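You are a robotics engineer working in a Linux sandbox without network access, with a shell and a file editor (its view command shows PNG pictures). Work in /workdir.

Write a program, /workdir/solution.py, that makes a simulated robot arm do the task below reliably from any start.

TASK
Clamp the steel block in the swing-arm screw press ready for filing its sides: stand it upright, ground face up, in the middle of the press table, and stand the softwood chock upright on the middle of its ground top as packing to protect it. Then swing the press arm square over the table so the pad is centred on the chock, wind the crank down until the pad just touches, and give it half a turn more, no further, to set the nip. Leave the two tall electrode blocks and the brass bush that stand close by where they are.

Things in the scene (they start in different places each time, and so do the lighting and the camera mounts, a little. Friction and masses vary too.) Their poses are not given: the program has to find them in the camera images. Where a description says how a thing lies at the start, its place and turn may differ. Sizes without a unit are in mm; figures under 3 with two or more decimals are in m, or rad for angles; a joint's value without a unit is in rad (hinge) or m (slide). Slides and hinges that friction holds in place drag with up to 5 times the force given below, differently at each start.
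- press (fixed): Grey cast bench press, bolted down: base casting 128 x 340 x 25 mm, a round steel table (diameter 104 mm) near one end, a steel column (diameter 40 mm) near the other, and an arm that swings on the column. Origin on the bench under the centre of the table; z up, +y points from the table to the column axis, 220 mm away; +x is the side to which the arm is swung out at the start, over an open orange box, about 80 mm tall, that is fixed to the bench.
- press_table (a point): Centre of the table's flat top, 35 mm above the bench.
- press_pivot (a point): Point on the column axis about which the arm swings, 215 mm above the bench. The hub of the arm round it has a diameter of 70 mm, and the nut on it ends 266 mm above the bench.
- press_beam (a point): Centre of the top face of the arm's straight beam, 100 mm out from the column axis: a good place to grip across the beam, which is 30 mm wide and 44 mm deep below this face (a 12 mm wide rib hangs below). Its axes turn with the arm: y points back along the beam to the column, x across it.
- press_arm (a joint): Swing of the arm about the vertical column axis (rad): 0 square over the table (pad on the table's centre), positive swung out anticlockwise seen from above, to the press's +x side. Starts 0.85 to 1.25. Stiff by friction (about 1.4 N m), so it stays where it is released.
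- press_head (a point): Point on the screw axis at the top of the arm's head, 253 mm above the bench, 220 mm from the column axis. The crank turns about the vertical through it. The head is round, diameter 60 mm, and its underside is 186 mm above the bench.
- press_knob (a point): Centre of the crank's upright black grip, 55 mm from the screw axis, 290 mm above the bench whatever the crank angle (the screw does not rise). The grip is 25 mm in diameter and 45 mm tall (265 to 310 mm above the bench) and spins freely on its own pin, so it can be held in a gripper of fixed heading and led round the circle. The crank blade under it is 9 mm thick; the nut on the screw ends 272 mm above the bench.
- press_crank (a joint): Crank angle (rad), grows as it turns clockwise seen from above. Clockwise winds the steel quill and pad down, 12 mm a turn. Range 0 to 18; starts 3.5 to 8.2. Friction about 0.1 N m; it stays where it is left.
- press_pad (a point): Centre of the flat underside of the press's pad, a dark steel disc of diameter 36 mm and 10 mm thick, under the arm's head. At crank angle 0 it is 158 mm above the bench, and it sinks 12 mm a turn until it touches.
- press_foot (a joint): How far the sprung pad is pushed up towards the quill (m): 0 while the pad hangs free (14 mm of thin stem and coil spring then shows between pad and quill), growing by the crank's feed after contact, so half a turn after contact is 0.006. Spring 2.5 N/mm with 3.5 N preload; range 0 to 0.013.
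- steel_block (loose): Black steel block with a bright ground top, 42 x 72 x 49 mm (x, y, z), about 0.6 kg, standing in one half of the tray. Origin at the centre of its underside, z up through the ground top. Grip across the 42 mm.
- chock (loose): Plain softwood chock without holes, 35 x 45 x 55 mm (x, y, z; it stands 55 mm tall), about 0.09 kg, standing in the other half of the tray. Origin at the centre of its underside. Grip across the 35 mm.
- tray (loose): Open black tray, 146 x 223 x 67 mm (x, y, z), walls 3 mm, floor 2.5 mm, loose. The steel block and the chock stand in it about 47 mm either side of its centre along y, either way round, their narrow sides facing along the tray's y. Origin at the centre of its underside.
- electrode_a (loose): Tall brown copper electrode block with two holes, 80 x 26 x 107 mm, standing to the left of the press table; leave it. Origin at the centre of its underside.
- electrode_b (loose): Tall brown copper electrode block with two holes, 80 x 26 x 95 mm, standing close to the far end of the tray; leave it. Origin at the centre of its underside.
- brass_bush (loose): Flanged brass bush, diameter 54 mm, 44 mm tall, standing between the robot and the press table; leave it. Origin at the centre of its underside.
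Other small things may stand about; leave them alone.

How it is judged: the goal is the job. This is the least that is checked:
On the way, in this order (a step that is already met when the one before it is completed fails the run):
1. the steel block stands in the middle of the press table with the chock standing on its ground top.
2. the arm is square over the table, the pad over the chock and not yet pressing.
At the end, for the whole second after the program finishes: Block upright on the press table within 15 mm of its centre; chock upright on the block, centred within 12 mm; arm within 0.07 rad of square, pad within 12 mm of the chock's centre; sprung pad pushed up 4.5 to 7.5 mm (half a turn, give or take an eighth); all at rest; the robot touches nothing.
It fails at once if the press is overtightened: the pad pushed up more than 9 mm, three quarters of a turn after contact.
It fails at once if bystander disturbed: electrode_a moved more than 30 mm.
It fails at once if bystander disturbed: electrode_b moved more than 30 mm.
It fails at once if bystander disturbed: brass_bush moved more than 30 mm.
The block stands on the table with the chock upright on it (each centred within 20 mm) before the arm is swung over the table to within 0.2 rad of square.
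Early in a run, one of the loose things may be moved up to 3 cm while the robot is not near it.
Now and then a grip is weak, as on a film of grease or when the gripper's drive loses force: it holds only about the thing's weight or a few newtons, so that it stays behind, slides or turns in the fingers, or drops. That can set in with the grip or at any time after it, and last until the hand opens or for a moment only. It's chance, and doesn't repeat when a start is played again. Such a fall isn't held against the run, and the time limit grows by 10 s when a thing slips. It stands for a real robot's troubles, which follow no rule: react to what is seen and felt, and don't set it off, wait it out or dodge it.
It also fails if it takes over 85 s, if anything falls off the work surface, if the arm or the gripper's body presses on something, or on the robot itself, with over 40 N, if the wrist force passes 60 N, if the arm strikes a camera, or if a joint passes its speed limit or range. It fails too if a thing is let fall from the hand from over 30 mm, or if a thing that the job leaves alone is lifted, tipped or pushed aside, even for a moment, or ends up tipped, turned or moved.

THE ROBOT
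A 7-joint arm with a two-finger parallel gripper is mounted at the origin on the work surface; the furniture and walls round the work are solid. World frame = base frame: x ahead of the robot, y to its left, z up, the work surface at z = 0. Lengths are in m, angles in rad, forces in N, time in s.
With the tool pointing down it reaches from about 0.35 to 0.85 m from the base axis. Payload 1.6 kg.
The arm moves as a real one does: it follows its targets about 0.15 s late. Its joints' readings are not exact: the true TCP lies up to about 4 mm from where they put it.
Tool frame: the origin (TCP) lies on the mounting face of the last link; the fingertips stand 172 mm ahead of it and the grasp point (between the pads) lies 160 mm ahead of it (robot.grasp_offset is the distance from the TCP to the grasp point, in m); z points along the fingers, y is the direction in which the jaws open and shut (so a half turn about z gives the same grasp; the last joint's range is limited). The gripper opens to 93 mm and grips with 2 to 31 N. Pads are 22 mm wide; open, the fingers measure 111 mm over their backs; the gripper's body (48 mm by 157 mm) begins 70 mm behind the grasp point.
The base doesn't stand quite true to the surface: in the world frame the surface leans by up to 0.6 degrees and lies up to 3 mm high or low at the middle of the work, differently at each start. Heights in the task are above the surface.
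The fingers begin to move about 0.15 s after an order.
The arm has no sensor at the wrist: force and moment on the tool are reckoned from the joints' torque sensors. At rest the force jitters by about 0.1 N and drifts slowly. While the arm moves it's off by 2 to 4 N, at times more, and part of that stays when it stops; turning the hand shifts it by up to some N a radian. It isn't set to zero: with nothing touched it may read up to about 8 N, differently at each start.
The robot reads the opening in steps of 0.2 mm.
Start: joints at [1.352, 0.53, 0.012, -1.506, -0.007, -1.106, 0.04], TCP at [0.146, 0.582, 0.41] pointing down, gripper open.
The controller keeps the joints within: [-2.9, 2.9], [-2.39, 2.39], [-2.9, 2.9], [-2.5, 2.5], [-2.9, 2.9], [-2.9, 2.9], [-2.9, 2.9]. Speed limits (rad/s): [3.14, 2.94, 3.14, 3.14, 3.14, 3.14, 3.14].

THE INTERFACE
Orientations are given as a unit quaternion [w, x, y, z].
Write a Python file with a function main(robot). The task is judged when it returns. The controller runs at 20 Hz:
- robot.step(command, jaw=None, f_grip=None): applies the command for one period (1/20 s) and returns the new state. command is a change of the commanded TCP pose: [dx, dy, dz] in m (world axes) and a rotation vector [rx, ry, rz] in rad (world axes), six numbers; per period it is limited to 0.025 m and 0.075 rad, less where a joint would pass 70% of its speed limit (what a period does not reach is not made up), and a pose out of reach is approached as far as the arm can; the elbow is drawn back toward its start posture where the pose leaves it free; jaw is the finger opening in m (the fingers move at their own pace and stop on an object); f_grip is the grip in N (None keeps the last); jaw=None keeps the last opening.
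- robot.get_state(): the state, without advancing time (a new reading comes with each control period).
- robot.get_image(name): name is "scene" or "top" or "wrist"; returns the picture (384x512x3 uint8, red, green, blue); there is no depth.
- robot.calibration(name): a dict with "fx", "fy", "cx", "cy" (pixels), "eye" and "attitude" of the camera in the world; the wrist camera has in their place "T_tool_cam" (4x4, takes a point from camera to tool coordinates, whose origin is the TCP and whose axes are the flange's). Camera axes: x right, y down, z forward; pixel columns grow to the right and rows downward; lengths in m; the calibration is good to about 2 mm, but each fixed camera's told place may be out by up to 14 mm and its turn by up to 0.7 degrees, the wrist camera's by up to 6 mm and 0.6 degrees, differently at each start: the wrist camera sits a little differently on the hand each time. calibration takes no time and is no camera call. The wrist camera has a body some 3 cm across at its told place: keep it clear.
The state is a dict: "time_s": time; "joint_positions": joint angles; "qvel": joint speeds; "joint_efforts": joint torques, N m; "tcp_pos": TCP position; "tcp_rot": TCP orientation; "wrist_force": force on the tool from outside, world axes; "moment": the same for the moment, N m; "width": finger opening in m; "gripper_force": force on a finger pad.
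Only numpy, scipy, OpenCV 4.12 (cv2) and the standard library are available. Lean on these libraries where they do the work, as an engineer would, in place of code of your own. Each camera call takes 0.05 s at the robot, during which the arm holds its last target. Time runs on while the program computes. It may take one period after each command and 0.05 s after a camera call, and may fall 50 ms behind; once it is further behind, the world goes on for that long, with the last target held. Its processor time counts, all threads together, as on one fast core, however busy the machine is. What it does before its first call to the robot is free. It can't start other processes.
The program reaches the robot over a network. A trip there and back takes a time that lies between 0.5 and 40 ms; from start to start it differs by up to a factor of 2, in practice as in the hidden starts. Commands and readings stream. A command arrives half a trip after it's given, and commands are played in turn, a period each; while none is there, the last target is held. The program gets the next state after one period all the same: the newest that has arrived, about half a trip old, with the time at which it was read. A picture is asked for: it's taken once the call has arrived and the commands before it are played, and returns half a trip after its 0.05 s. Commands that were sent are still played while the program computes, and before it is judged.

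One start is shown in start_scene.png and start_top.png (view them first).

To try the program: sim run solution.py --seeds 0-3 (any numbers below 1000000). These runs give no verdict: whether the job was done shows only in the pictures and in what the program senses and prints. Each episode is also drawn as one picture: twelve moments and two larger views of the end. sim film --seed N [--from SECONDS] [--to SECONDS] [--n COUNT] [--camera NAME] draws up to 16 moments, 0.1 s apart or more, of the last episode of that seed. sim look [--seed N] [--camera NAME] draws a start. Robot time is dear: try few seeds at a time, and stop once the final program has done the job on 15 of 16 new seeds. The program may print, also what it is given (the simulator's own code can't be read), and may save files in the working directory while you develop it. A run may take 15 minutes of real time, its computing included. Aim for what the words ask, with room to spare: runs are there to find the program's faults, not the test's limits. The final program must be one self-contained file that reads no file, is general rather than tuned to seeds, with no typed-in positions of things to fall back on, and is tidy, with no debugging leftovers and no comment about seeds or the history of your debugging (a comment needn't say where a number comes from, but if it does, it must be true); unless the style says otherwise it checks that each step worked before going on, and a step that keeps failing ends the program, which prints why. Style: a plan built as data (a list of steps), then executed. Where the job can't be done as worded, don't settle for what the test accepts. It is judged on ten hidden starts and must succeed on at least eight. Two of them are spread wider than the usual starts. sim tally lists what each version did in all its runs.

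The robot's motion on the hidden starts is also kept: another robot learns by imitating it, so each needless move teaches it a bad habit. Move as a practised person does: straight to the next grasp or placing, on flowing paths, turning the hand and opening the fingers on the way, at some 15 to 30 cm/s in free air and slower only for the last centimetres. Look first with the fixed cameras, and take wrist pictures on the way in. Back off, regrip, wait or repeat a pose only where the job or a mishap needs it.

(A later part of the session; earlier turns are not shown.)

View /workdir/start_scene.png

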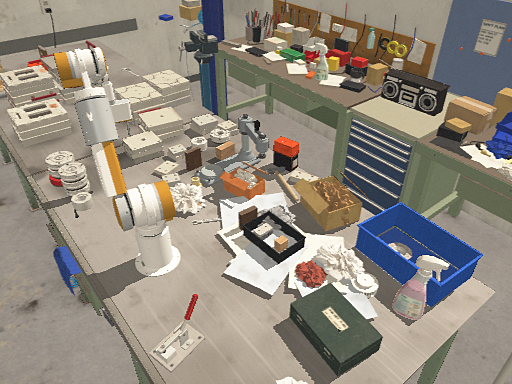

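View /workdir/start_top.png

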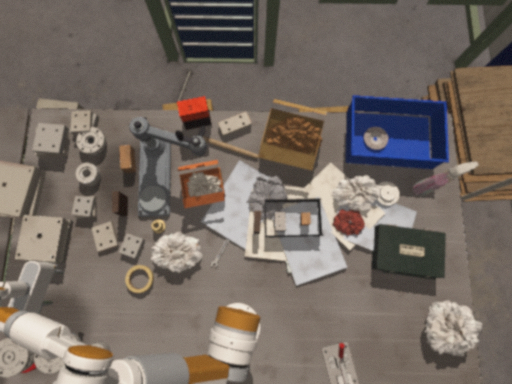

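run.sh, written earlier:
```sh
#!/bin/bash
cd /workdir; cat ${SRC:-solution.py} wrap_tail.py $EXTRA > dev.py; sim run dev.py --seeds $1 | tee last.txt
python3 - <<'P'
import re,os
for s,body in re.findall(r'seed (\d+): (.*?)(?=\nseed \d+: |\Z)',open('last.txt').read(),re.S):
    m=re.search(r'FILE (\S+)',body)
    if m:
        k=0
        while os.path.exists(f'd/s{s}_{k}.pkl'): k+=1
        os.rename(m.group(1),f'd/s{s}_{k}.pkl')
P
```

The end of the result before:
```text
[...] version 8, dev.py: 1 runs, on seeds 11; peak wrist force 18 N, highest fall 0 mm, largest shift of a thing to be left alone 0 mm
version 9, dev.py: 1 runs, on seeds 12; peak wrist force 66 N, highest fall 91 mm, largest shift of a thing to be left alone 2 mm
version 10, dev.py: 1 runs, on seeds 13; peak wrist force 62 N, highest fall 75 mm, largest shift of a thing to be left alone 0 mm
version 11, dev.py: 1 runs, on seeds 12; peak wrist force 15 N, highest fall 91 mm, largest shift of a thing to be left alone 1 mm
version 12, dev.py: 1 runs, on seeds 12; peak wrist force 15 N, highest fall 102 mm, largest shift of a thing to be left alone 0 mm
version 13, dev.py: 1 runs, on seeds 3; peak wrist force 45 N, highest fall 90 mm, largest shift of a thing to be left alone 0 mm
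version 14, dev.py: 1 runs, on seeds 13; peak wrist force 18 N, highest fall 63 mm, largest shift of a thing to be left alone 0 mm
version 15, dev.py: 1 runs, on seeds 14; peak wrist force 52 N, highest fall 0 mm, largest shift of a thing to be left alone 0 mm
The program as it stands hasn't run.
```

```bash
cd /workdir && cat -n src.py | sed -n '1028,$p'
```

```bash
cd /workdir && ./run.sh 15-16; python3 show.py 15 look,press,thing,mount; cp a.png b.png; python3 show.py 16 look,press,mount
```

```text
  1028	            cues.append((np.linalg.norm(lookout - here) - 0.015, look_at_table))
  1029	        if thing.where == "tray":
  1030	            cues.append((-0.21, lambda: self.look_into_tray(thing)))
  1031	        path = rounded(here, waypoints, end[:3])
  1032	        try:
  1033	            if thing.where == "tray":
  1034	                hand.travel(Course(path), end[3], grasp, cues, turning=(0.05, 0.22))
  1035	            elif not hand.travel(Course(path, creep=0.05, creep_speed=0.03), end[3], grasp, cues,
  1036	                                 lambda to_go: to_go < 0.06 and hand.touches(), turning=(0, 0.09)):
  1037	                hand.yield_to_contact()
  1038	                raise StepFailed(f"a finger came down on something beside the {thing.name}")
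  1039	            self.take_hold(thing.name, thing.width, thing.grip)
  1040	        except StepFailed:
  1041	            thing.where = "lost"
  1042	            raise
  1043	        thing.where = "hand"
  1044	        thing.in_hand = np.array([0, 0, self.bite(thing), wrap(thing.pose[3] - hand.target[3]), 0])
  1045	
  1046	    def take_hold(self, name, width, grip):
  1047	        """Close the fingers, once more if they are on the thing but the grip is weak."""
  1048	        for _ in range(2):
  1049	            if self.hand.close(width, grip):
  1050	                return
  1051	            missed = not self.hand.grips(width)
  1052	            self.hand.open()
  1053	            if missed:
  1054	                break
  1055	        raise StepFailed(f"the fingers have no firm hold of the {name}")
  1056	
  1057	    def tilt_hand(self, angle, waypoints, cues=(), until=None):
  1058	        """Tilt the hand beyond the table, in the robot's own plane: elsewhere the elbow would swing down."""
  1059	        yaw = bearing(self.press.table)
  1060	        spot = at_height(self.press.table + 0.07 * heading(yaw), self.TILT_HEIGHT)
  1061	        self.hand.travel(Course(rounded(self.hand.target[:3], waypoints, spot)), yaw, None, cues, until, (0.06, 0))
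  1062	        self.hand.tilt_to(angle)
  1063	
  1064	    def carry(self, thing, seat, yaw, look_at_seat):
  1065	        """Carry a thing to seat(), lower it until it is felt to rest there, and let go.
  1066	
  1067	        A thing that lies on its side with its top end free is stood up by tilting the hand.
  1068	        """
  1069	        hand, depth, last = self.hand, 10 * MM, self.hand.pose
  1070	
  1071	        def load():
  1072	            return thing.corners(thing.in_hand) @ hand.frame(yaw).T
  1073	
  1074	        def end_pose():
  1075	            return np.r_[seat() - at_height(load().mean(0), load()[:, 2].min() + depth), yaw]
  1076	
  1077	        def look_at_load():
  1078	            thing.look_in_hand(hand.look()[1])
  1079	
  1080	        def look_ahead():
  1081	            view, local = hand.look()
  1082	            thing.look_in_hand(local)
  1083	            yield
  1084	            local.hide(thing.corners(thing.in_hand, 3 * MM))
  1085	            look_at_seat(view)
  1086	
  1087	        def check_grip(_):
  1088	            nonlocal last
  1089	            before, last = last, hand.pose
  1090	            if not hand.grips(thing.width):
  1091	                thing.pose, thing.where = np.r_[last + 2 * (last - before) + (0, 0, 0, thing.in_hand[3]), 0], "lost"
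  1092	                raise StepFailed(f"the {thing.name} slipped out of the fingers")
  1093	
  1094	        def down(to_go):
  1095	            check_grip(to_go)
  1096	            return to_go < 0.045 and hand.touches()
  1097	
  1098	        here, end = hand.target[:3], end_pose()
  1099	        above = at_height(end, max(self.CARRY_HEIGHT, end[2] + 0.07))
  1100	        waypoints = [(at_height(here, max(self.CARRY_HEIGHT, here[2] + 0.04)), 0.05),
  1101	                     *self.round_the_head(here, above, self.CARRY_HEIGHT)]
  1102	        cues = [(0.06, look_at_load), (-0.085, look_ahead)]
  1103	        if thing.length == thing.size[2] and not hand.tilt:
  1104	            self.tilt_hand(TURN / 4, waypoints, cues[:1], check_grip)
  1105	        if hand.tilt:
  1106	            end = end_pose()
  1107	            path, cues, turning = rounded(hand.target[:3], [(at_height(end, hand.target[2]), 0.02)], end[:3]), [], (0, 0.05)
  1108	        else:
  1109	            path, turning = rounded(here, waypoints + [(above, 0.05)], end[:3]), (0.09, 0.1)
  1110	        if (hand.travel(Course(path, creep=depth + 2 * MM), yaw, end_pose, cues, down, turning)
  1111	                and hand.go_to_height(hand.target[2] - 0.025, CREEP, down)):
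  1112	            raise StepFailed(f"there is nothing to be felt under the {thing.name}")
  1113	        dbg('touch', hand.pose - end_pose() - (0, 0, depth, 0))
  1114	        hand.yield_to_contact()
  1115	        top = hand.pose[2] + load()[:, 2].min() + thing.height
  1116	        thing.pose, thing.where = np.r_[at_height(seat(), top), yaw + thing.in_hand[3], 0], "lost"
  1117	        hand.open()
  1118	        hand.hold()
  1119	        if not hand.tilt and thing.look(hand.look()[0], 0.012, 0.06):
  1120	            thing.where = "found"
  1121	
  1122	    def place(self, thing):
  1123	        def look_at_table(view):
  1124	            self.table_seen |= self.press.look_at_table(view, 0.012 if self.table_seen else 0.04)
  1125	
  1126	        def look_at_block(view):
  1127	            if self.block.look(view, 0.033, 0.12) and not self.on_seat(self.block):
  1128	                self.block.where = "lost"
  1129	                raise StepFailed("the block is no longer in the middle of the table")
  1130	
  1131	        # The long sides of block and chock lie along the press.
  1132	        yaw = self.press.square
  1133	        if thing.width > thing.length:
  1134	            yaw += np.copysign(TURN / 4, self.hand.target[3] - yaw)
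  1135	        self.carry(thing, lambda: self.seat(thing), yaw, look_at_table if thing is self.block else look_at_block)
  1136	        if self.hand.tilt:          # it is checked from above, in the step that finds it again
  1137	            return
  1138	        if thing.where != "found" or not self.on_seat(thing):
  1139	            thing.where = "lost"
  1140	            raise StepFailed(f"the {thing.name} is not seen standing in the middle")
  1141	        if thing is self.block:     # touch tells the table's height better than the pictures do
  1142	            self.press.values[2] = thing.pose[2] - thing.height - TABLE_TOP
  1143	        thing.where = "seat"
  1144	
  1145	    def put_chock_back(self):
  1146	        slot = self.slot(self.chock, self.chock_side)
  1147	        self.carry(self.chock, lambda: slot[:3] - self.chock.height * UP, wrap(slot[3], np.pi), lambda view: None)
  1148	        self.chock.where, self.chock.seen = "tray", False
  1149	
  1150	    def hand_free_for_block(self):
  1151	        return self.block.where == "seat" or self.chock.where != "hand"
  1152	
  1153	    # -------- arm and crank
  1154	
  1155	    def swing(self):
  1156	        hand, press = self.hand, self.press
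  1157	        sightings = []
  1158	
  1159	        def grasp():
  1160	            point = press.point("arm", (0, -self.BEAM_RADIUS, BEAM_TOP - 12 * MM))
  1161	            return np.r_[point, press.square + press.values[Press.ARM]]
  1162	
  1163	        def look():
  1164	            view = hand.look()[0]
  1165	            yield
  1166	            view.hide(np.vstack([thing.corners(thing.pose, 2 * MM) for thing in (self.block, self.chock)]))
  1167	            sightings.append(press.look_at_arm(view))
  1168	            if sightings == [False, False]:
  1169	                raise StepFailed("the press arm is not to be seen")
  1170	
  1171	        here, end = hand.target[:3], grasp()
  1172	        hand.jaw = BEAM_WIDTH + self.PLAY + 6 * MM
  1173	        waypoints = [(at_height(here, self.OVER_KNOB), 0.13), (at_height(end, self.OVER_KNOB), 0.08)]
  1174	        hand.travel(Course(rounded(here, waypoints, end[:3])), end[3], grasp, [(-0.16, look), (-0.08, look)],
  1175	                    turning=(0.05, 0.17))
  1176	        self.take_hold("beam", BEAM_WIDTH, 31)
  1177	        try:
  1178	            self.lead_arm()
  1179	        finally:
  1180	            press.doubt(Press.ARM)
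  1181	            hand.yield_to_contact()
  1182	            hand.open()
  1183	
  1184	    def lead_arm(self):
  1185	        """Lead the beam round the column, running ahead of it by as much as the robot yields."""
  1186	        hand, press = self.hand, self.press
  1187	        start, free, first = hand.target, hand.force, press.values[Press.ARM]
  1188	        column = press.point("arm", (0, 0, BEAM_TOP - 12 * MM))
  1189	        radius = start[:3] - column
  1190	        periods, lead = int(14 + 22 * abs(first)), 0.0
  1191	        for period in range(1, periods + 20):
  1192	            turn = -first * ease(period / periods) - lead
  1193	            hand.step(np.r_[column + rot_z(turn) @ radius, start[3] + turn])
  1194	            angle = first + wrap(bearing(hand.pose[:3] - column) - bearing(radius))
  1195	            press.values[Press.ARM] = angle
  1196	            lead += 0.15 * (angle - first * (1 - ease((period - LAG / PERIOD) / periods)))
  1197	            dbg('swing', turn, (hand.force - free) @ rot_z(hand.pose[3]), hand.width, angle, lead)
  1198	            if np.linalg.norm(hand.force - free) > 52:
  1199	                raise StepFailed("the arm is too stiff to swing")
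  1200	            if not hand.grips(BEAM_WIDTH):
  1201	                raise StepFailed("the beam forced the fingers open")
  1202	            if period >= periods and abs(angle) < 0.004:
  1203	                break
  1204	
  1205	    def arm_square(self):
  1206	        return abs(self.press.values[Press.ARM]) < 0.03 or self.press.crank_about > self.touch_angle
  1207	
  1208	    def wind(self):
  1209	        """Wind to half a turn past the angle at which the pad meets the stack of block and chock."""
  1210	        hand, press = self.hand, self.press
  1211	        goal = self.touch_angle + TURN / 2
  1212	
  1213	        def grasp(angle=None):
  1214	            values = press.values if angle is None else np.r_[press.values[:Press.CRANK], angle]
  1215	            return np.r_[press.point("crank", (CRANK_LENGTH, 0, KNOB_TOP - 16 * MM), values), press.square]
  1216	
  1217	        def look(last):
  1218	            view = hand.look()[0]
  1219	            yield
  1220	            if not press.look_at_crank(view) and last:
  1221	                raise StepFailed("the crank is not to be seen")
  1222	            if not self.arm_square():
  1223	                raise StepFailed("the arm is not square over the table")
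  1224	
  1225	        def knob_lost(to_go):
  1226	            press.crank_about = goal - np.sign(goal - first) * to_go / CRANK_LENGTH
  1227	            dbg('wind', press.crank_about, (hand.force - free) @ rot_z(hand.pose[3]), hand.width)
  1228	            return not hand.grips(KNOB_WIDTH)
  1229	
  1230	        here, end = hand.target[:3], grasp()
  1231	        waypoints = [(at_height(here, self.OVER_KNOB + 0.01), 0.05), (at_height(end, self.OVER_KNOB + 0.01), 0.05)]
  1232	        hand.travel(Course(rounded(here, waypoints, end[:3])), end[3], grasp,
  1233	                    [(-0.1, lambda: look(False)), (-0.055, lambda: look(True))])
  1234	        self.take_hold("knob", KNOB_WIDTH, 15)
  1235	        first, free = press.values[Press.CRANK], hand.force
  1236	        ring = np.array([grasp(angle)[:3] for angle in np.linspace(first, goal, 400)])
  1237	        try:
  1238	            if not hand.travel(Course(ring + hand.target[:3] - ring[0], speed=0.15), hand.target[3], until=knob_lost):
  1239	                raise StepFailed("the knob slipped out of the fingers")
  1240	        finally:
  1241	            press.values[Press.CRANK] = press.crank_about
  1242	            hand.open()
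  1243	        hand.go_to_height(KNOB_TOP + 0.045)
  1244	        if not press.look_at_crank(hand.look()[0]):
  1245	            raise StepFailed("the crank is not to be seen")
  1246	        if abs(press.values[Press.CRANK] - goal) > 0.3:
  1247	            raise StepFailed("the crank is not at the half turn")
  1248	        if abs(press.values[Press.ARM]) > 0.05:
  1249	            raise GiveUp("the arm swung off square while the pad was wound down")
  1250	        self.nip_set = True
  1251	
  1252	    def summary(self):
  1253	        press, block, chock = self.press, self.block.pose[:3], self.chock.pose[:3]
  1254	        return (f"the block stands {flat(block - press.table) / MM:.1f} mm and the chock "
  1255	                f"{flat(chock - block) / MM:.1f} mm off centre, the arm is {press.values[Press.ARM]:.3f} rad from "
  1256	                f"square, and the crank is {(press.values[Press.CRANK] - self.touch_angle) / TURN:.2f} turns past contact")
  1257	
  1258	
  1259	@dataclass
  1260	class Step:
  1261	    name: str
  1262	    action: Callable
  1263	    done: Callable
  1264	
  1265	
  1266	def make_plan(job):
  1267	    def stand(thing, seat):
  1268	        return [Step(f"find the {thing.name} again", lambda: job.find_again(thing), lambda: thing.where != "lost"),
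  1269	                Step(f"pick up the {thing.name}", lambda: job.pick(thing), lambda: thing.where in ("hand", "seat")),
  1270	                Step(f"stand the {thing.name} on the {seat}", lambda: job.place(thing), lambda: thing.where == "seat")]
  1271	
  1272	    return [Step("find the press and the tray", job.survey, job.surveyed),
  1273	            Step("put the chock back to free the hand", job.put_chock_back, job.hand_free_for_block),
  1274	            *stand(job.block, "table"),
  1275	            *stand(job.chock, "block"),
  1276	            Step("swing the arm over the table", job.swing, job.arm_square),
  1277	            Step("wind the pad down and set the nip", job.wind, lambda: job.nip_set)]
  1278	
  1279	
  1280	def execute(plan, hand):
  1281	    """Always take the first step that is not done, so that a mishap leads back to the step that mends it.
  1282	
  1283	    Returns True once all steps are done.
  1284	    """
  1285	    tries = Counter()
  1286	    while step := next((step for step in plan if not step.done()), None):
  1287	        tries[step.name] += 1
  1288	        if tries[step.name] > TRIES:
  1289	            print(f"Giving up: could not {step.name} in {TRIES} tries.")
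  1290	            return False
  1291	        dbg('step', step.name)
  1292	        try:
  1293	            step.action()
  1294	        except GiveUp as reason:
  1295	            print(f"Giving up: {reason}.")
  1296	            return False
  1297	        except StepFailed as failure:
  1298	            hand.brake()
  1299	            print(f"Could not {step.name}: {failure}.")
  1300	    return True
  1301	
  1302	
  1303	def main(robot):
  1304	    job = Job(robot)
  1305	    if execute(make_plan(job), job.hand):
  1306	        print(f"Done: {job.summary()}.")
  1307	    return job  # dbg
```

```text
seed 15: ran (33.87 s, 0.24 s of it while the program computed)
  peaks (forces smoothed over 0.04 s; joint_speed as a share of its limit): {'wrist_N': 18.05, 'joint_speed': 0.45}
  printed:
    FILE d/r_21880499285.pkl
    Done: the block stands 5.5 mm and the chock 1.3 mm off centre, the arm is -0.001 rad from square, and the crank is 0.49 turns past contact.
seed 16: ran (33.24 s, 0.33 s of it while the program computed)
  peaks (forces smoothed over 0.04 s; joint_speed as a share of its limit): {'wrist_N': 16.18, 'joint_speed': 0.45}
  printed:
    FILE d/r_21880500114.pkl
    Done: the block stands 0.7 mm and the chock 1.7 mm off centre, the arm is -0.000 rad from square, and the crank is 0.50 turns past contact.
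seed 15 drawn, picture: /workdir/pics/film_45_15.png
seed 16 drawn, picture: /workdir/pics/film_45_16.png
2 run
0.00 step find the press and the tray
0.31 wood {1: np.float32(0.25453466), -1: np.float32(0.0)}
0.31 survey [ 0.482  0.356  0.    -1.645  0.     0.     0.975  5.21 ] [ 0.354  -0.328   0.      1.1345] 1
0.31 step pick up the block
4.22 tray 0.7134 [ 0.3486 -0.345  -0.0065  1.1081] [-0.0049  0.0004 -0.0065 -0.0263] 0.8958 0.75
4.22 wood {1: np.float32(0.28640458), -1: np.float32(0.0)}
4.33 room 0.0321 0.0326
5.83 close 0.042 30.9532
5.83 step stand the block on the table
10.55 touch [ 0.0005  0.0001 -0.0046  0.0002]
10.96 step pick up the chock
13.97 tray 0.4847 [ 0.3522 -0.3374 -0.0065  1.1095] [0.0037 0.0076 0.     0.0014] 0.8333 0.4688
14.02 room 0.0421 0.0468
15.57 close 0.035 14.9668
15.57 step stand the chock on the block
19.99 touch [ 0.0004  0.0002 -0.0035  0.0002]
20.40 step swing the arm over the table
23.52 close 0.0299 30.9891
23.57 swing -0.0024 [-1.1106  0.482   0.8165] 0.0299 0.9472 -0.0004
23.62 swing -0.0091 [-1.4103  0.4583  1.363 ] 0.0299 0.9472 -0.0008
23.67 swing -0.02 [-0.5    -0.6705  0.0036] 0.0299 0.9472 -0.0012
23.72 swing -0.0351 [ 0.455  -2.8518 -0.2408] 0.0299 0.9472 -0.0012
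23.77 swing -0.0544 [ 0.2745 -5.677  -4.5251] 0.0299 0.9469 0.0001
23.82 swing -0.0784 [ 0.7025 -6.6921 -3.5782] 0.0301 0.9422 0.0025
23.87 swing -0.1067 [-1.1269 -5.5853 -0.2095] 0.0301 0.9296 0.0054
23.92 swing -0.1384 [-1.4937 -5.5597  0.4437] 0.0301 0.9112 0.0085
23.97 swing -0.173 [-2.3592 -5.7886  0.2897] 0.0301 0.8879 0.0117
24.02 swing -0.2099 [-1.0515 -5.5247  1.1221] 0.0301 0.8601 0.0147
24.07 swing -0.2487 [-1.1552 -6.6486 -0.3746] 0.0301 0.8282 0.0173
24.12 swing -0.2888 [-0.2174 -5.6224  0.4393] 0.0301 0.7934 0.0194
24.17 swing -0.3299 [-0.7837 -4.4569  1.9408] 0.0301 0.7565 0.0212
24.22 swing -0.3718 [-3.0896 -5.295   0.7567] 0.0301 0.7177 0.0225
24.27 swing -0.4141 [-1.5119 -5.8153  0.4967] 0.0301 0.6774 0.0235
24.32 swing -0.4567 [-1.3606 -4.4673 -1.1309] 0.0301 0.6356 0.0241
24.37 swing -0.4991 [-1.1943 -3.5403  2.2851] 0.0301 0.5928 0.0243
24.42 swing -0.5412 [-1.6444 -5.9668 -0.8206] 0.0301 0.5501 0.0243
24.47 swing -0.5828 [-2.2429 -7.454   0.7017] 0.0301 0.5073 0.0242
24.52 swing -0.6236 [-2.4805 -5.7422  0.4738] 0.0301 0.4646 0.0239
24.57 swing -0.6634 [-2.2801 -5.3626  0.9492] 0.0301 0.422 0.0234
24.62 swing -0.702 [-0.9083 -6.7381  0.235 ] 0.0301 0.3798 0.0229
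24.67 swing -0.7389 [-2.0633 -6.556   1.7594] 0.0301 0.3383 0.0223
24.72 swing -0.7741 [-1.4736 -5.3267  2.595 ] 0.0301 0.298 0.0216
24.77 swing -0.8072 [-3.2287 -6.6373  3.3877] 0.0301 0.2589 0.0208
24.82 swing -0.8378 [-3.2074 -6.4077  3.2784] 0.0301 0.2213 0.02
24.87 swing -0.8658 [-2.0347 -6.3695  4.2066] 0.0301 0.1856 0.0192
24.92 swing -0.8909 [-0.9233 -6.6649  6.1969] 0.0301 0.152 0.0183
24.97 swing -0.9127 [-3.0568 -7.4585  6.3446] 0.0301 0.1208 0.0174
25.02 swing -0.931 [-2.4208 -5.7053  6.377 ] 0.0301 0.0924 0.0164
25.07 swing -0.9455 [-3.1445 -5.1385  6.0406] 0.0301 0.0669 0.0154
25.12 swing -0.956 [-2.753  -5.5636  5.9526] 0.0301 0.0447 0.0144
25.17 swing -0.962 [-2.5413 -5.5055  7.1619] 0.0301 0.026 0.0133
25.22 swing -0.9634 [-1.9616 -4.9952  6.9899] 0.0301 0.0113 0.0123
25.27 swing -0.9623 [-2.9007 -3.5305  6.6487] 0.0301 0.0009 0.0113
25.57 step wind the pad down and set the nip
26.62 crank 1.0798 5.13
26.98 crank 1.1181 5.13
27.98 close 0.0242 15.0001
28.03 wind 5.199 [-0.3664 -0.4492  1.1875] 0.0242
28.08 wind 5.2626 [0.7408 1.0288 1.3422] 0.0242
28.13 wind 5.3581 [1.5956 3.2528 1.7888] 0.0242
28.18 wind 5.4854 [3.62   2.6934 2.1754] 0.0242
28.23 wind 5.6217 [4.7292 1.7368 1.2667] 0.0242
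28.28 wind 5.7581 [4.4375 0.4656 0.4167] 0.0242
28.33 wind 5.8945 [7.369  2.1161 1.046 ] 0.0242
28.38 wind 6.0308 [ 4.9001  1.8667 -1.0737] 0.0242
28.43 wind 6.1672 [ 3.3784  0.7392 -3.1372] 0.0242
28.48 wind 6.3035 [ 5.4881 -1.2486 -5.319 ] 0.0242
28.53 wind 6.4399 [ 5.8145 -0.956  -5.1471] 0.0242
28.58 wind 6.5763 [ 4.5098 -0.1213 -4.3476] 0.0242
28.63 wind 6.7126 [ 5.4011  0.88   -4.7041] 0.0242
28.68 wind 6.849 [ 5.0838 -0.4948 -6.382 ] 0.0242
28.73 wind 6.9854 [ 4.9628 -0.8888 -7.1213] 0.0242
28.78 wind 7.1217 [ 5.9434 -1.9757 -6.3755] 0.0242
28.83 wind 7.2581 [ 5.2973 -2.3127 -8.0921] 0.0242
28.88 wind 7.3945 [ 3.7377 -3.141  -7.5744] 0.0242
28.93 wind 7.5308 [ 2.38   -5.5705 -7.2601] 0.0242
28.98 wind 7.6672 [ 2.4976 -5.355  -7.2467] 0.0242
29.03 wind 7.8035 [ 0.6432 -4.9941 -6.888 ] 0.0242
29.08 wind 7.9399 [ 2.1378 -4.1299 -7.7711] 0.0242
29.13 wind 8.0763 [ 1.864  -5.086  -4.7248] 0.0242
29.18 wind 8.2126 [ 0.2799 -5.6558 -4.0191] 0.0242
29.23 wind 8.349 [-0.175  -3.7693 -4.0173] 0.0242
29.28 wind 8.4854 [-0.3924 -4.8679 -4.2527] 0.0242
29.33 wind 8.6217 [-0.1599 -3.2893 -2.7564] 0.0242
29.38 wind 8.7581 [-0.6851 -5.0542 -1.9797] 0.0242
29.43 wind 8.8945 [ 0.3151 -4.3869 -3.1966] 0.0242
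29.48 wind 9.0308 [ 1.1586 -4.5069 -0.8093] 0.0242
29.53 wind 9.1672 [ 1.5029 -5.4917 -1.3966] 0.0242
29.58 wind 9.3035 [ 0.7006 -5.2736 -1.3294] 0.0242
29.63 wind 9.4399 [ 0.0155 -6.5618  0.9594] 0.0242
29.68 wind 9.5763 [ 0.6264 -5.6719  2.0621] 0.0242
29.73 wind 9.7126 [-0.2294 -6.9081  2.6594] 0.0242
29.78 wind 9.849 [ 0.0558 -6.2127  2.9357] 0.0242
29.83 wind 9.9854 [-2.4404 -4.7379  5.4746] 0.0242
29.88 wind 10.1217 [-1.6605 -6.4863  4.817 ] 0.0242
29.93 wind 10.2581 [-3.5922 -4.2921  5.156 ] 0.0242
29.98 wind 10.3945 [-3.6277 -2.2135  5.5119] 0.0242
30.03 wind 10.5308 [-4.1979 -1.9746  5.3768] 0.0242
30.08 wind 10.6672 [-4.4225 -1.4511  3.2077] 0.0242
30.13 wind 10.8035 [-2.3413 -0.3343  2.7325] 0.0242
30.18 wind 10.9399 [-2.2692  1.5314  4.814 ] 0.0242
30.23 wind 11.0763 [-1.1212  2.3532  3.2948] 0.0242
30.28 wind 11.2126 [0.8496 3.0895 4.6083] 0.0242
30.33 wind 11.349 [2.2512 1.7087 2.9012] 0.0242
30.38 wind 11.4854 [3.6697 3.2555 0.5143] 0.0242
30.43 wind 11.6217 [ 4.4007  3.3044 -2.9172] 0.0242
30.48 wind 11.7581 [ 5.4887  1.8396 -3.3962] 0.0242
30.53 wind 11.8945 [ 6.7886 -0.1579 -3.6315] 0.0242
30.58 wind 12.0308 [ 9.0261 -0.4166 -3.5114] 0.0242
30.63 wind 12.1672 [ 8.0282 -2.3549 -3.968 ] 0.0242
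30.68 wind 12.3035 [ 7.5831 -2.4184 -3.5732] 0.0242
30.73 wind 12.4399 [ 8.3007 -1.0528 -3.9704] 0.0242
30.78 wind 12.5719 [ 6.2856 -3.2392 -6.4171] 0.0242
30.83 wind 12.6787 [ 8.2221 -4.7217 -6.9047] 0.0242
30.88 wind 12.7666 [ 7.8091 -5.637  -5.6903] 0.0242
30.93 wind 12.8389 [ 5.627  -5.9368 -4.8931] 0.0242
30.98 wind 12.8982 [ 5.5431 -5.3711 -7.5324] 0.0242
31.03 wind 12.947 [ 3.2217 -6.061  -6.8218] 0.0242
31.08 wind 12.9871 [ 3.8556 -5.0361 -6.124 ] 0.0242
31.13 wind 13.02 [ 3.1645 -4.9793 -4.8765] 0.0242
31.18 wind 13.0471 [ 2.552  -5.8925 -3.2928] 0.0242
31.23 wind 13.0693 [ 2.7809 -5.9238 -3.0233] 0.0242
31.28 wind 13.0876 [ 2.4431 -6.1505 -1.7192] 0.0242
31.33 wind 13.09 [ 2.5985 -6.9276 -1.3858] 0.0242
32.44 crank 1.2245 13.09
gaps []
0.00 step find the press and the tray
0.35 wood {1: np.float32(0.27416852), -1: np.float32(0.0)}
0.35 survey [ 0.47   0.328  0.    -1.575  0.     0.     1.215  4.09 ] [ 0.354  -0.296   0.      2.5307] 1
0.35 step pick up the block
3.87 tray 0.5372 [ 0.3603 -0.2815  0.004   2.5296] [-0.0008  0.0095  0.004  -0.0012] 0.9565 0.7188
3.87 wood {1: np.float32(0.28654563), -1: np.float32(0.0)}
3.92 thing block 0.7356 [ 0.3784 -0.2361  0.0555  5.6956 -0.0001] [-0.009  0.006 -0.   ] 1.0 1.0
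3.97 thing chock 1.359 [ 0.3263 -0.3152  0.0619  2.6009 -0.0001] [-0.0075  0.0045 -0.    ] 0.8788 1.0
3.97 room 0.0351 0.0224
4.33 thing block 0.7109 [ 0.3796 -0.2371  0.0561  5.6959 -0.    ] [ 0.0015 -0.0015  0.    ] 0.8873 1.0
5.47 close 0.042 30.9668
5.47 step stand the block on the table
5.94 thing block 0.5543 [0.0002 0.0001 0.0136 0.0003 0.0135] [ 0.     0.    -0.002] 0.9762 0.5915
8.41 thing block 0.5569 [-0.      0.      0.0128  0.0006  0.0155] [-0.001  0.    -0.002] 0.9286 0.5915
9.46 touch [ 0.0005  0.0002 -0.0005 -0.    ]
9.87 thing block 0.5584 [ 0.4758  0.3337  0.0821 -0.0044  0.0006] [0. 0. 0.] 0.7692 0.7324
9.87 step pick up the chock
12.78 tray 0.9447 [ 0.3604 -0.2819  0.0046  2.531 ] [ 0.0001 -0.0004  0.0006  0.0015] 0.9844 1.0
12.82 thing chock 1.3727 [ 0.3271 -0.3144  0.0619  2.6    -0.0003] [0.0015 0.     0.    ] 0.9848 1.0
12.82 room 0.0401 0.038
13.23 thing chock 1.3142 [ 0.3277 -0.3159  0.0629  2.5992 -0.0004] [ 0.     -0.0015  0.    ] 0.9153 1.0
14.33 close 0.035 14.9912
14.33 step stand the chock on the block
14.80 thing chock 1.0097 [ 0.0002 -0.0001  0.0183  3.1413 -0.0052] [-0.001  0.    -0.006] 0.9355 0.5254
17.36 thing chock 0.9523 [ 0.0002 -0.      0.0184  3.1409 -0.0179] [-0.001  0.    -0.002] 0.9667 0.5085
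17.41 thing block 0.7449 [ 0.4754  0.3316  0.0824 -0.0048  0.0009] [ 0.     -0.0015  0.    ] 0.9103 1.0
18.41 touch [ 0.0005  0.0001  0.0004 -0.0001]
18.82 thing chock 1.0589 [ 0.4771  0.3319  0.1391  3.1329 -0.0003] [0.0015 0.     0.    ] 0.766 0.7966
18.82 step swing the arm over the table
22.24 close 0.0299 30.9893
22.29 swing -0.0023 [-0.6509  0.9292  0.5055] 0.0299 1.1671 -0.0005
22.34 swing -0.0084 [-0.8956  1.1054  0.8866] 0.0299 1.1671 -0.0011
22.39 swing -0.0187 [-0.9195 -0.2424 -0.182 ] 0.0299 1.1671 -0.0016
22.44 swing -0.0328 [-1.8265 -1.4915 -1.6183] 0.0299 1.1671 -0.0016
22.49 swing -0.0512 [-1.6619 -3.2771 -1.3579] 0.0299 1.167 -0.0006
22.54 swing -0.074 [-1.6313 -5.5471 -1.5893] 0.0301 1.1646 0.0019
22.59 swing -0.1015 [-1.4586 -6.3654 -0.2114] 0.0301 1.1535 0.005
22.64 swing -0.1326 [-1.3728 -6.1727 -1.4669] 0.0301 1.1332 0.0079
22.69 swing -0.1662 [-0.5714 -7.2907 -1.3356] 0.0301 1.1085 0.0105
22.74 swing -0.2019 [ 0.9027 -6.9286 -2.3924] 0.0301 1.0817 0.0129
22.79 swing -0.2398 [ 0.4407 -6.6213 -3.624 ] 0.0301 1.0518 0.0151
22.84 swing -0.2794 [ 0.8347 -5.9729 -3.3642] 0.0301 1.0185 0.017
22.89 swing -0.3205 [-1.6101 -6.989  -3.4555] 0.0301 0.9828 0.0186
22.94 swing -0.3628 [-0.6747 -5.3058 -1.6187] 0.0301 0.9451 0.0199
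22.99 swing -0.4062 [-1.4703 -5.2126 -1.4523] 0.0301 0.9057 0.0209
23.04 swing -0.4504 [-0.8355 -6.5453 -0.2632] 0.0301 0.8647 0.0218
23.09 swing -0.4952 [-0.4352 -5.551  -0.7977] 0.0301 0.8224 0.0224
23.14 swing -0.5403 [-0.5501 -4.3932 -1.1739] 0.0301 0.779 0.0229
23.19 swing -0.5857 [-0.7704 -3.7267 -2.1313] 0.0301 0.7349 0.0233
23.24 swing -0.6311 [-1.5745 -5.8241 -1.5496] 0.0301 0.69 0.0235
23.29 swing -0.6762 [-1.0206 -6.3388 -1.0599] 0.0301 0.6448 0.0237
23.34 swing -0.7209 [-1.3054 -6.2637 -4.9009] 0.0301 0.5997 0.0238
23.39 swing -0.765 [ 1.0176 -6.6826 -3.8337] 0.0301 0.5547 0.0239
23.44 swing -0.8083 [ 0.5378 -5.8733 -0.8238] 0.0301 0.5091 0.024
23.49 swing -0.8503 [-0.605  -5.0852 -2.5939] 0.0301 0.4643 0.0239
23.54 swing -0.891 [-1.5215 -5.0936 -1.6259] 0.0301 0.4203 0.0239
23.59 swing -0.9302 [-0.0314 -3.8146 -0.8419] 0.0301 0.3776 0.0238
23.64 swing -0.9676 [ 0.0932 -4.4205 -2.4666] 0.0301 0.3363 0.0239
23.69 swing -1.0031 [-0.1795 -3.9153  0.2849] 0.0301 0.2955 0.0239
23.74 swing -1.0362 [-2.2496 -2.6055  1.6662] 0.0301 0.2558 0.0237
23.79 swing -1.0668 [-4.002  -2.4342 -0.2218] 0.0301 0.2181 0.0235
23.84 swing -1.0945 [-1.4125 -2.8155 -0.3197] 0.0301 0.1827 0.0232
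23.89 swing -1.1192 [-0.6713 -0.8623 -0.6138] 0.0301 0.1495 0.0229
23.94 swing -1.1407 [-3.3707 -1.0958 -0.8014] 0.0301 0.1187 0.0224
23.99 swing -1.1586 [-2.9899 -2.1811 -0.6912] 0.0301 0.0908 0.0219
24.04 swing -1.1728 [-3.781  -3.4505  0.689 ] 0.0301 0.0659 0.0212
24.09 swing -1.183 [-4.4453 -3.1147  1.7931] 0.0301 0.0443 0.0206
24.14 swing -1.1889 [-3.6514 -3.3325  3.8343] 0.0301 0.0263 0.0198
24.19 swing -1.1905 [-4.1175 -1.9654  2.7134] 0.0301 0.0122 0.0191
24.24 swing -1.1897 [-4.323  -1.3495  3.0575] 0.0301 0.0025 0.0184
24.54 step wind the pad down and set the nip
25.61 crank 1.1913 4.23
25.92 crank 1.1412 4.17
26.97 close 0.0242 14.9997
27.02 wind 4.2236 [ 0.0803  0.2397 -0.0817] 0.0242
27.07 wind 4.2873 [ 0.3823  1.3971 -0.3107] 0.0242
27.12 wind 4.3827 [-0.3552  2.728  -0.0618] 0.0242
27.17 wind 4.51 [-1.4312  2.5504  0.6566] 0.0242
27.22 wind 4.6464 [-0.7984  2.6925  0.3116] 0.0242
27.27 wind 4.7827 [-0.7424  1.9213  0.9748] 0.0242
27.32 wind 4.9191 [-1.4833  3.6125  0.8645] 0.0242
27.37 wind 5.0554 [0.3397 2.546  0.1583] 0.0242
27.42 wind 5.1918 [-0.836   1.1085  1.3529] 0.0242
27.47 wind 5.3282 [ 0.5415  1.9983 -0.5322] 0.0242
27.52 wind 5.4645 [-0.6089  2.3574  0.3586] 0.0242
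27.57 wind 5.6009 [-2.1236  1.7469 -0.9192] 0.0242
27.62 wind 5.7373 [-0.4557  1.348  -1.103 ] 0.0242
27.67 wind 5.8736 [-0.5479  1.7023 -3.5709] 0.0242
27.72 wind 6.01 [-1.0233  4.5564 -1.9927] 0.0242
27.77 wind 6.1464 [-0.4866  4.7214 -2.7951] 0.0242
27.82 wind 6.2827 [ 1.0108  5.1886 -2.3828] 0.0242
27.87 wind 6.4191 [ 3.3918  3.7788 -2.8232] 0.0242
27.92 wind 6.5554 [ 0.793   2.0515 -5.7096] 0.0242
27.97 wind 6.6918 [ 2.3391  2.9974 -7.0244] 0.0242
28.02 wind 6.8282 [ 3.5771  3.2595 -7.6802] 0.0242
28.07 wind 6.9645 [ 3.595   4.2752 -8.5436] 0.0242
28.12 wind 7.1009 [  3.724    2.5125 -10.6931] 0.0242
28.17 wind 7.2373 [ 5.1756  2.4853 -8.4453] 0.0242
28.22 wind 7.3736 [  4.4527   1.3585 -10.1458] 0.0242
28.27 wind 7.51 [ 4.9873  2.0326 -9.6918] 0.0242
28.32 wind 7.6464 [ 3.8752 -2.3702 -9.6891] 0.0242
28.37 wind 7.7827 [ 4.6744 -3.0467 -7.3579] 0.0242
28.42 wind 7.9191 [  4.5038  -4.7532 -10.3086] 0.0242
28.47 wind 8.0554 [ 0.7375 -4.227  -7.1137] 0.0242
28.52 wind 8.1918 [-1.846  -3.6504 -5.5784] 0.0242
28.57 wind 8.3282 [-4.4274 -5.4674 -5.8469] 0.0242
28.62 wind 8.4645 [-4.8368 -4.0317 -4.5866] 0.0242
28.67 wind 8.6009 [-5.496  -3.1534 -2.2429] 0.0242
28.72 wind 8.7373 [-4.6849 -3.3786 -2.4463] 0.0242
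28.77 wind 8.8736 [-4.1985 -3.3913 -1.8336] 0.0242
28.82 wind 9.01 [-2.9402 -1.9827 -3.8514] 0.0242
28.87 wind 9.1464 [-5.6459 -4.6786 -2.2481] 0.0242
28.92 wind 9.2827 [-4.3271 -2.6451 -3.0335] 0.0242
28.97 wind 9.4191 [-4.2934 -4.0357 -0.9446] 0.0242
29.02 wind 9.5554 [-4.304  -2.7376 -0.4895] 0.0242
29.07 wind 9.6918 [-4.8085 -2.6083  0.0947] 0.0242
29.12 wind 9.8282 [-4.0905 -2.9143  2.2938] 0.0242
29.17 wind 9.9645 [-4.5453 -1.0942  0.3347] 0.0242
29.22 wind 10.1009 [-4.8091 -1.4401  2.627 ] 0.0242
29.27 wind 10.2373 [-4.7244 -0.2748  0.2424] 0.0242
29.32 wind 10.3736 [-4.5937  1.6948  0.0996] 0.0242
29.37 wind 10.51 [-3.8922  1.0878  1.0759] 0.0242
29.42 wind 10.6464 [-4.9837 -0.037   2.7157] 0.0242
29.47 wind 10.7827 [-3.9268  0.0852  3.24  ] 0.0242
29.52 wind 10.9191 [-4.3623  1.6366 -0.5294] 0.0242
29.57 wind 11.0554 [-4.6473  1.1877  3.1186] 0.0242
29.62 wind 11.1918 [-2.9887  0.8764  1.5569] 0.0242
29.67 wind 11.3282 [-2.7255  3.2466  2.192 ] 0.0242
29.72 wind 11.4645 [1.1794 2.5454 0.3305] 0.0242
29.77 wind 11.6009 [0.0482 1.7468 0.0996] 0.0242
29.82 wind 11.7373 [-1.5329  0.3452 -0.3006] 0.0242
29.87 wind 11.8736 [-0.3192  1.6535 -0.8597] 0.0242
29.92 wind 12.01 [ 1.1586  0.3318 -1.8579] 0.0242
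29.97 wind 12.1464 [ 2.3084  0.3961 -1.9967] 0.0242
30.02 wind 12.2827 [ 2.7526  1.2557 -3.2141] 0.0242
30.07 wind 12.4191 [ 0.4744  0.3859 -2.393 ] 0.0242
30.12 wind 12.5523 [-0.0997  0.1537 -3.2783] 0.0242
30.17 wind 12.6629 [-1.9815  1.1124 -5.7209] 0.0242
30.22 wind 12.7536 [ 1.5477 -0.3176 -6.8838] 0.0242
30.27 wind 12.8282 [ 2.1819 -0.8708 -7.0776] 0.0242
30.32 wind 12.8894 [ 2.078  -0.5552 -7.8263] 0.0242
30.37 wind 12.9398 [ 1.8375 -0.3513 -8.4188] 0.0242
30.42 wind 12.9812 [ 1.4671  0.6629 -7.1999] 0.0242
30.47 wind 13.0151 [ 2.8467  0.6705 -7.8874] 0.0242
30.52 wind 13.0431 [ 1.4214  0.0067 -6.784 ] 0.0242
30.57 wind 13.066 [ 1.7918 -1.0723 -5.7629] 0.0242
30.62 wind 13.0849 [ 2.2162 -1.3875 -5.6081] 0.0242
30.67 wind 13.09 [ 4.1342 -1.6312 -5.7278] 0.0242
31.82 crank 1.1566 13.09
gaps []
```

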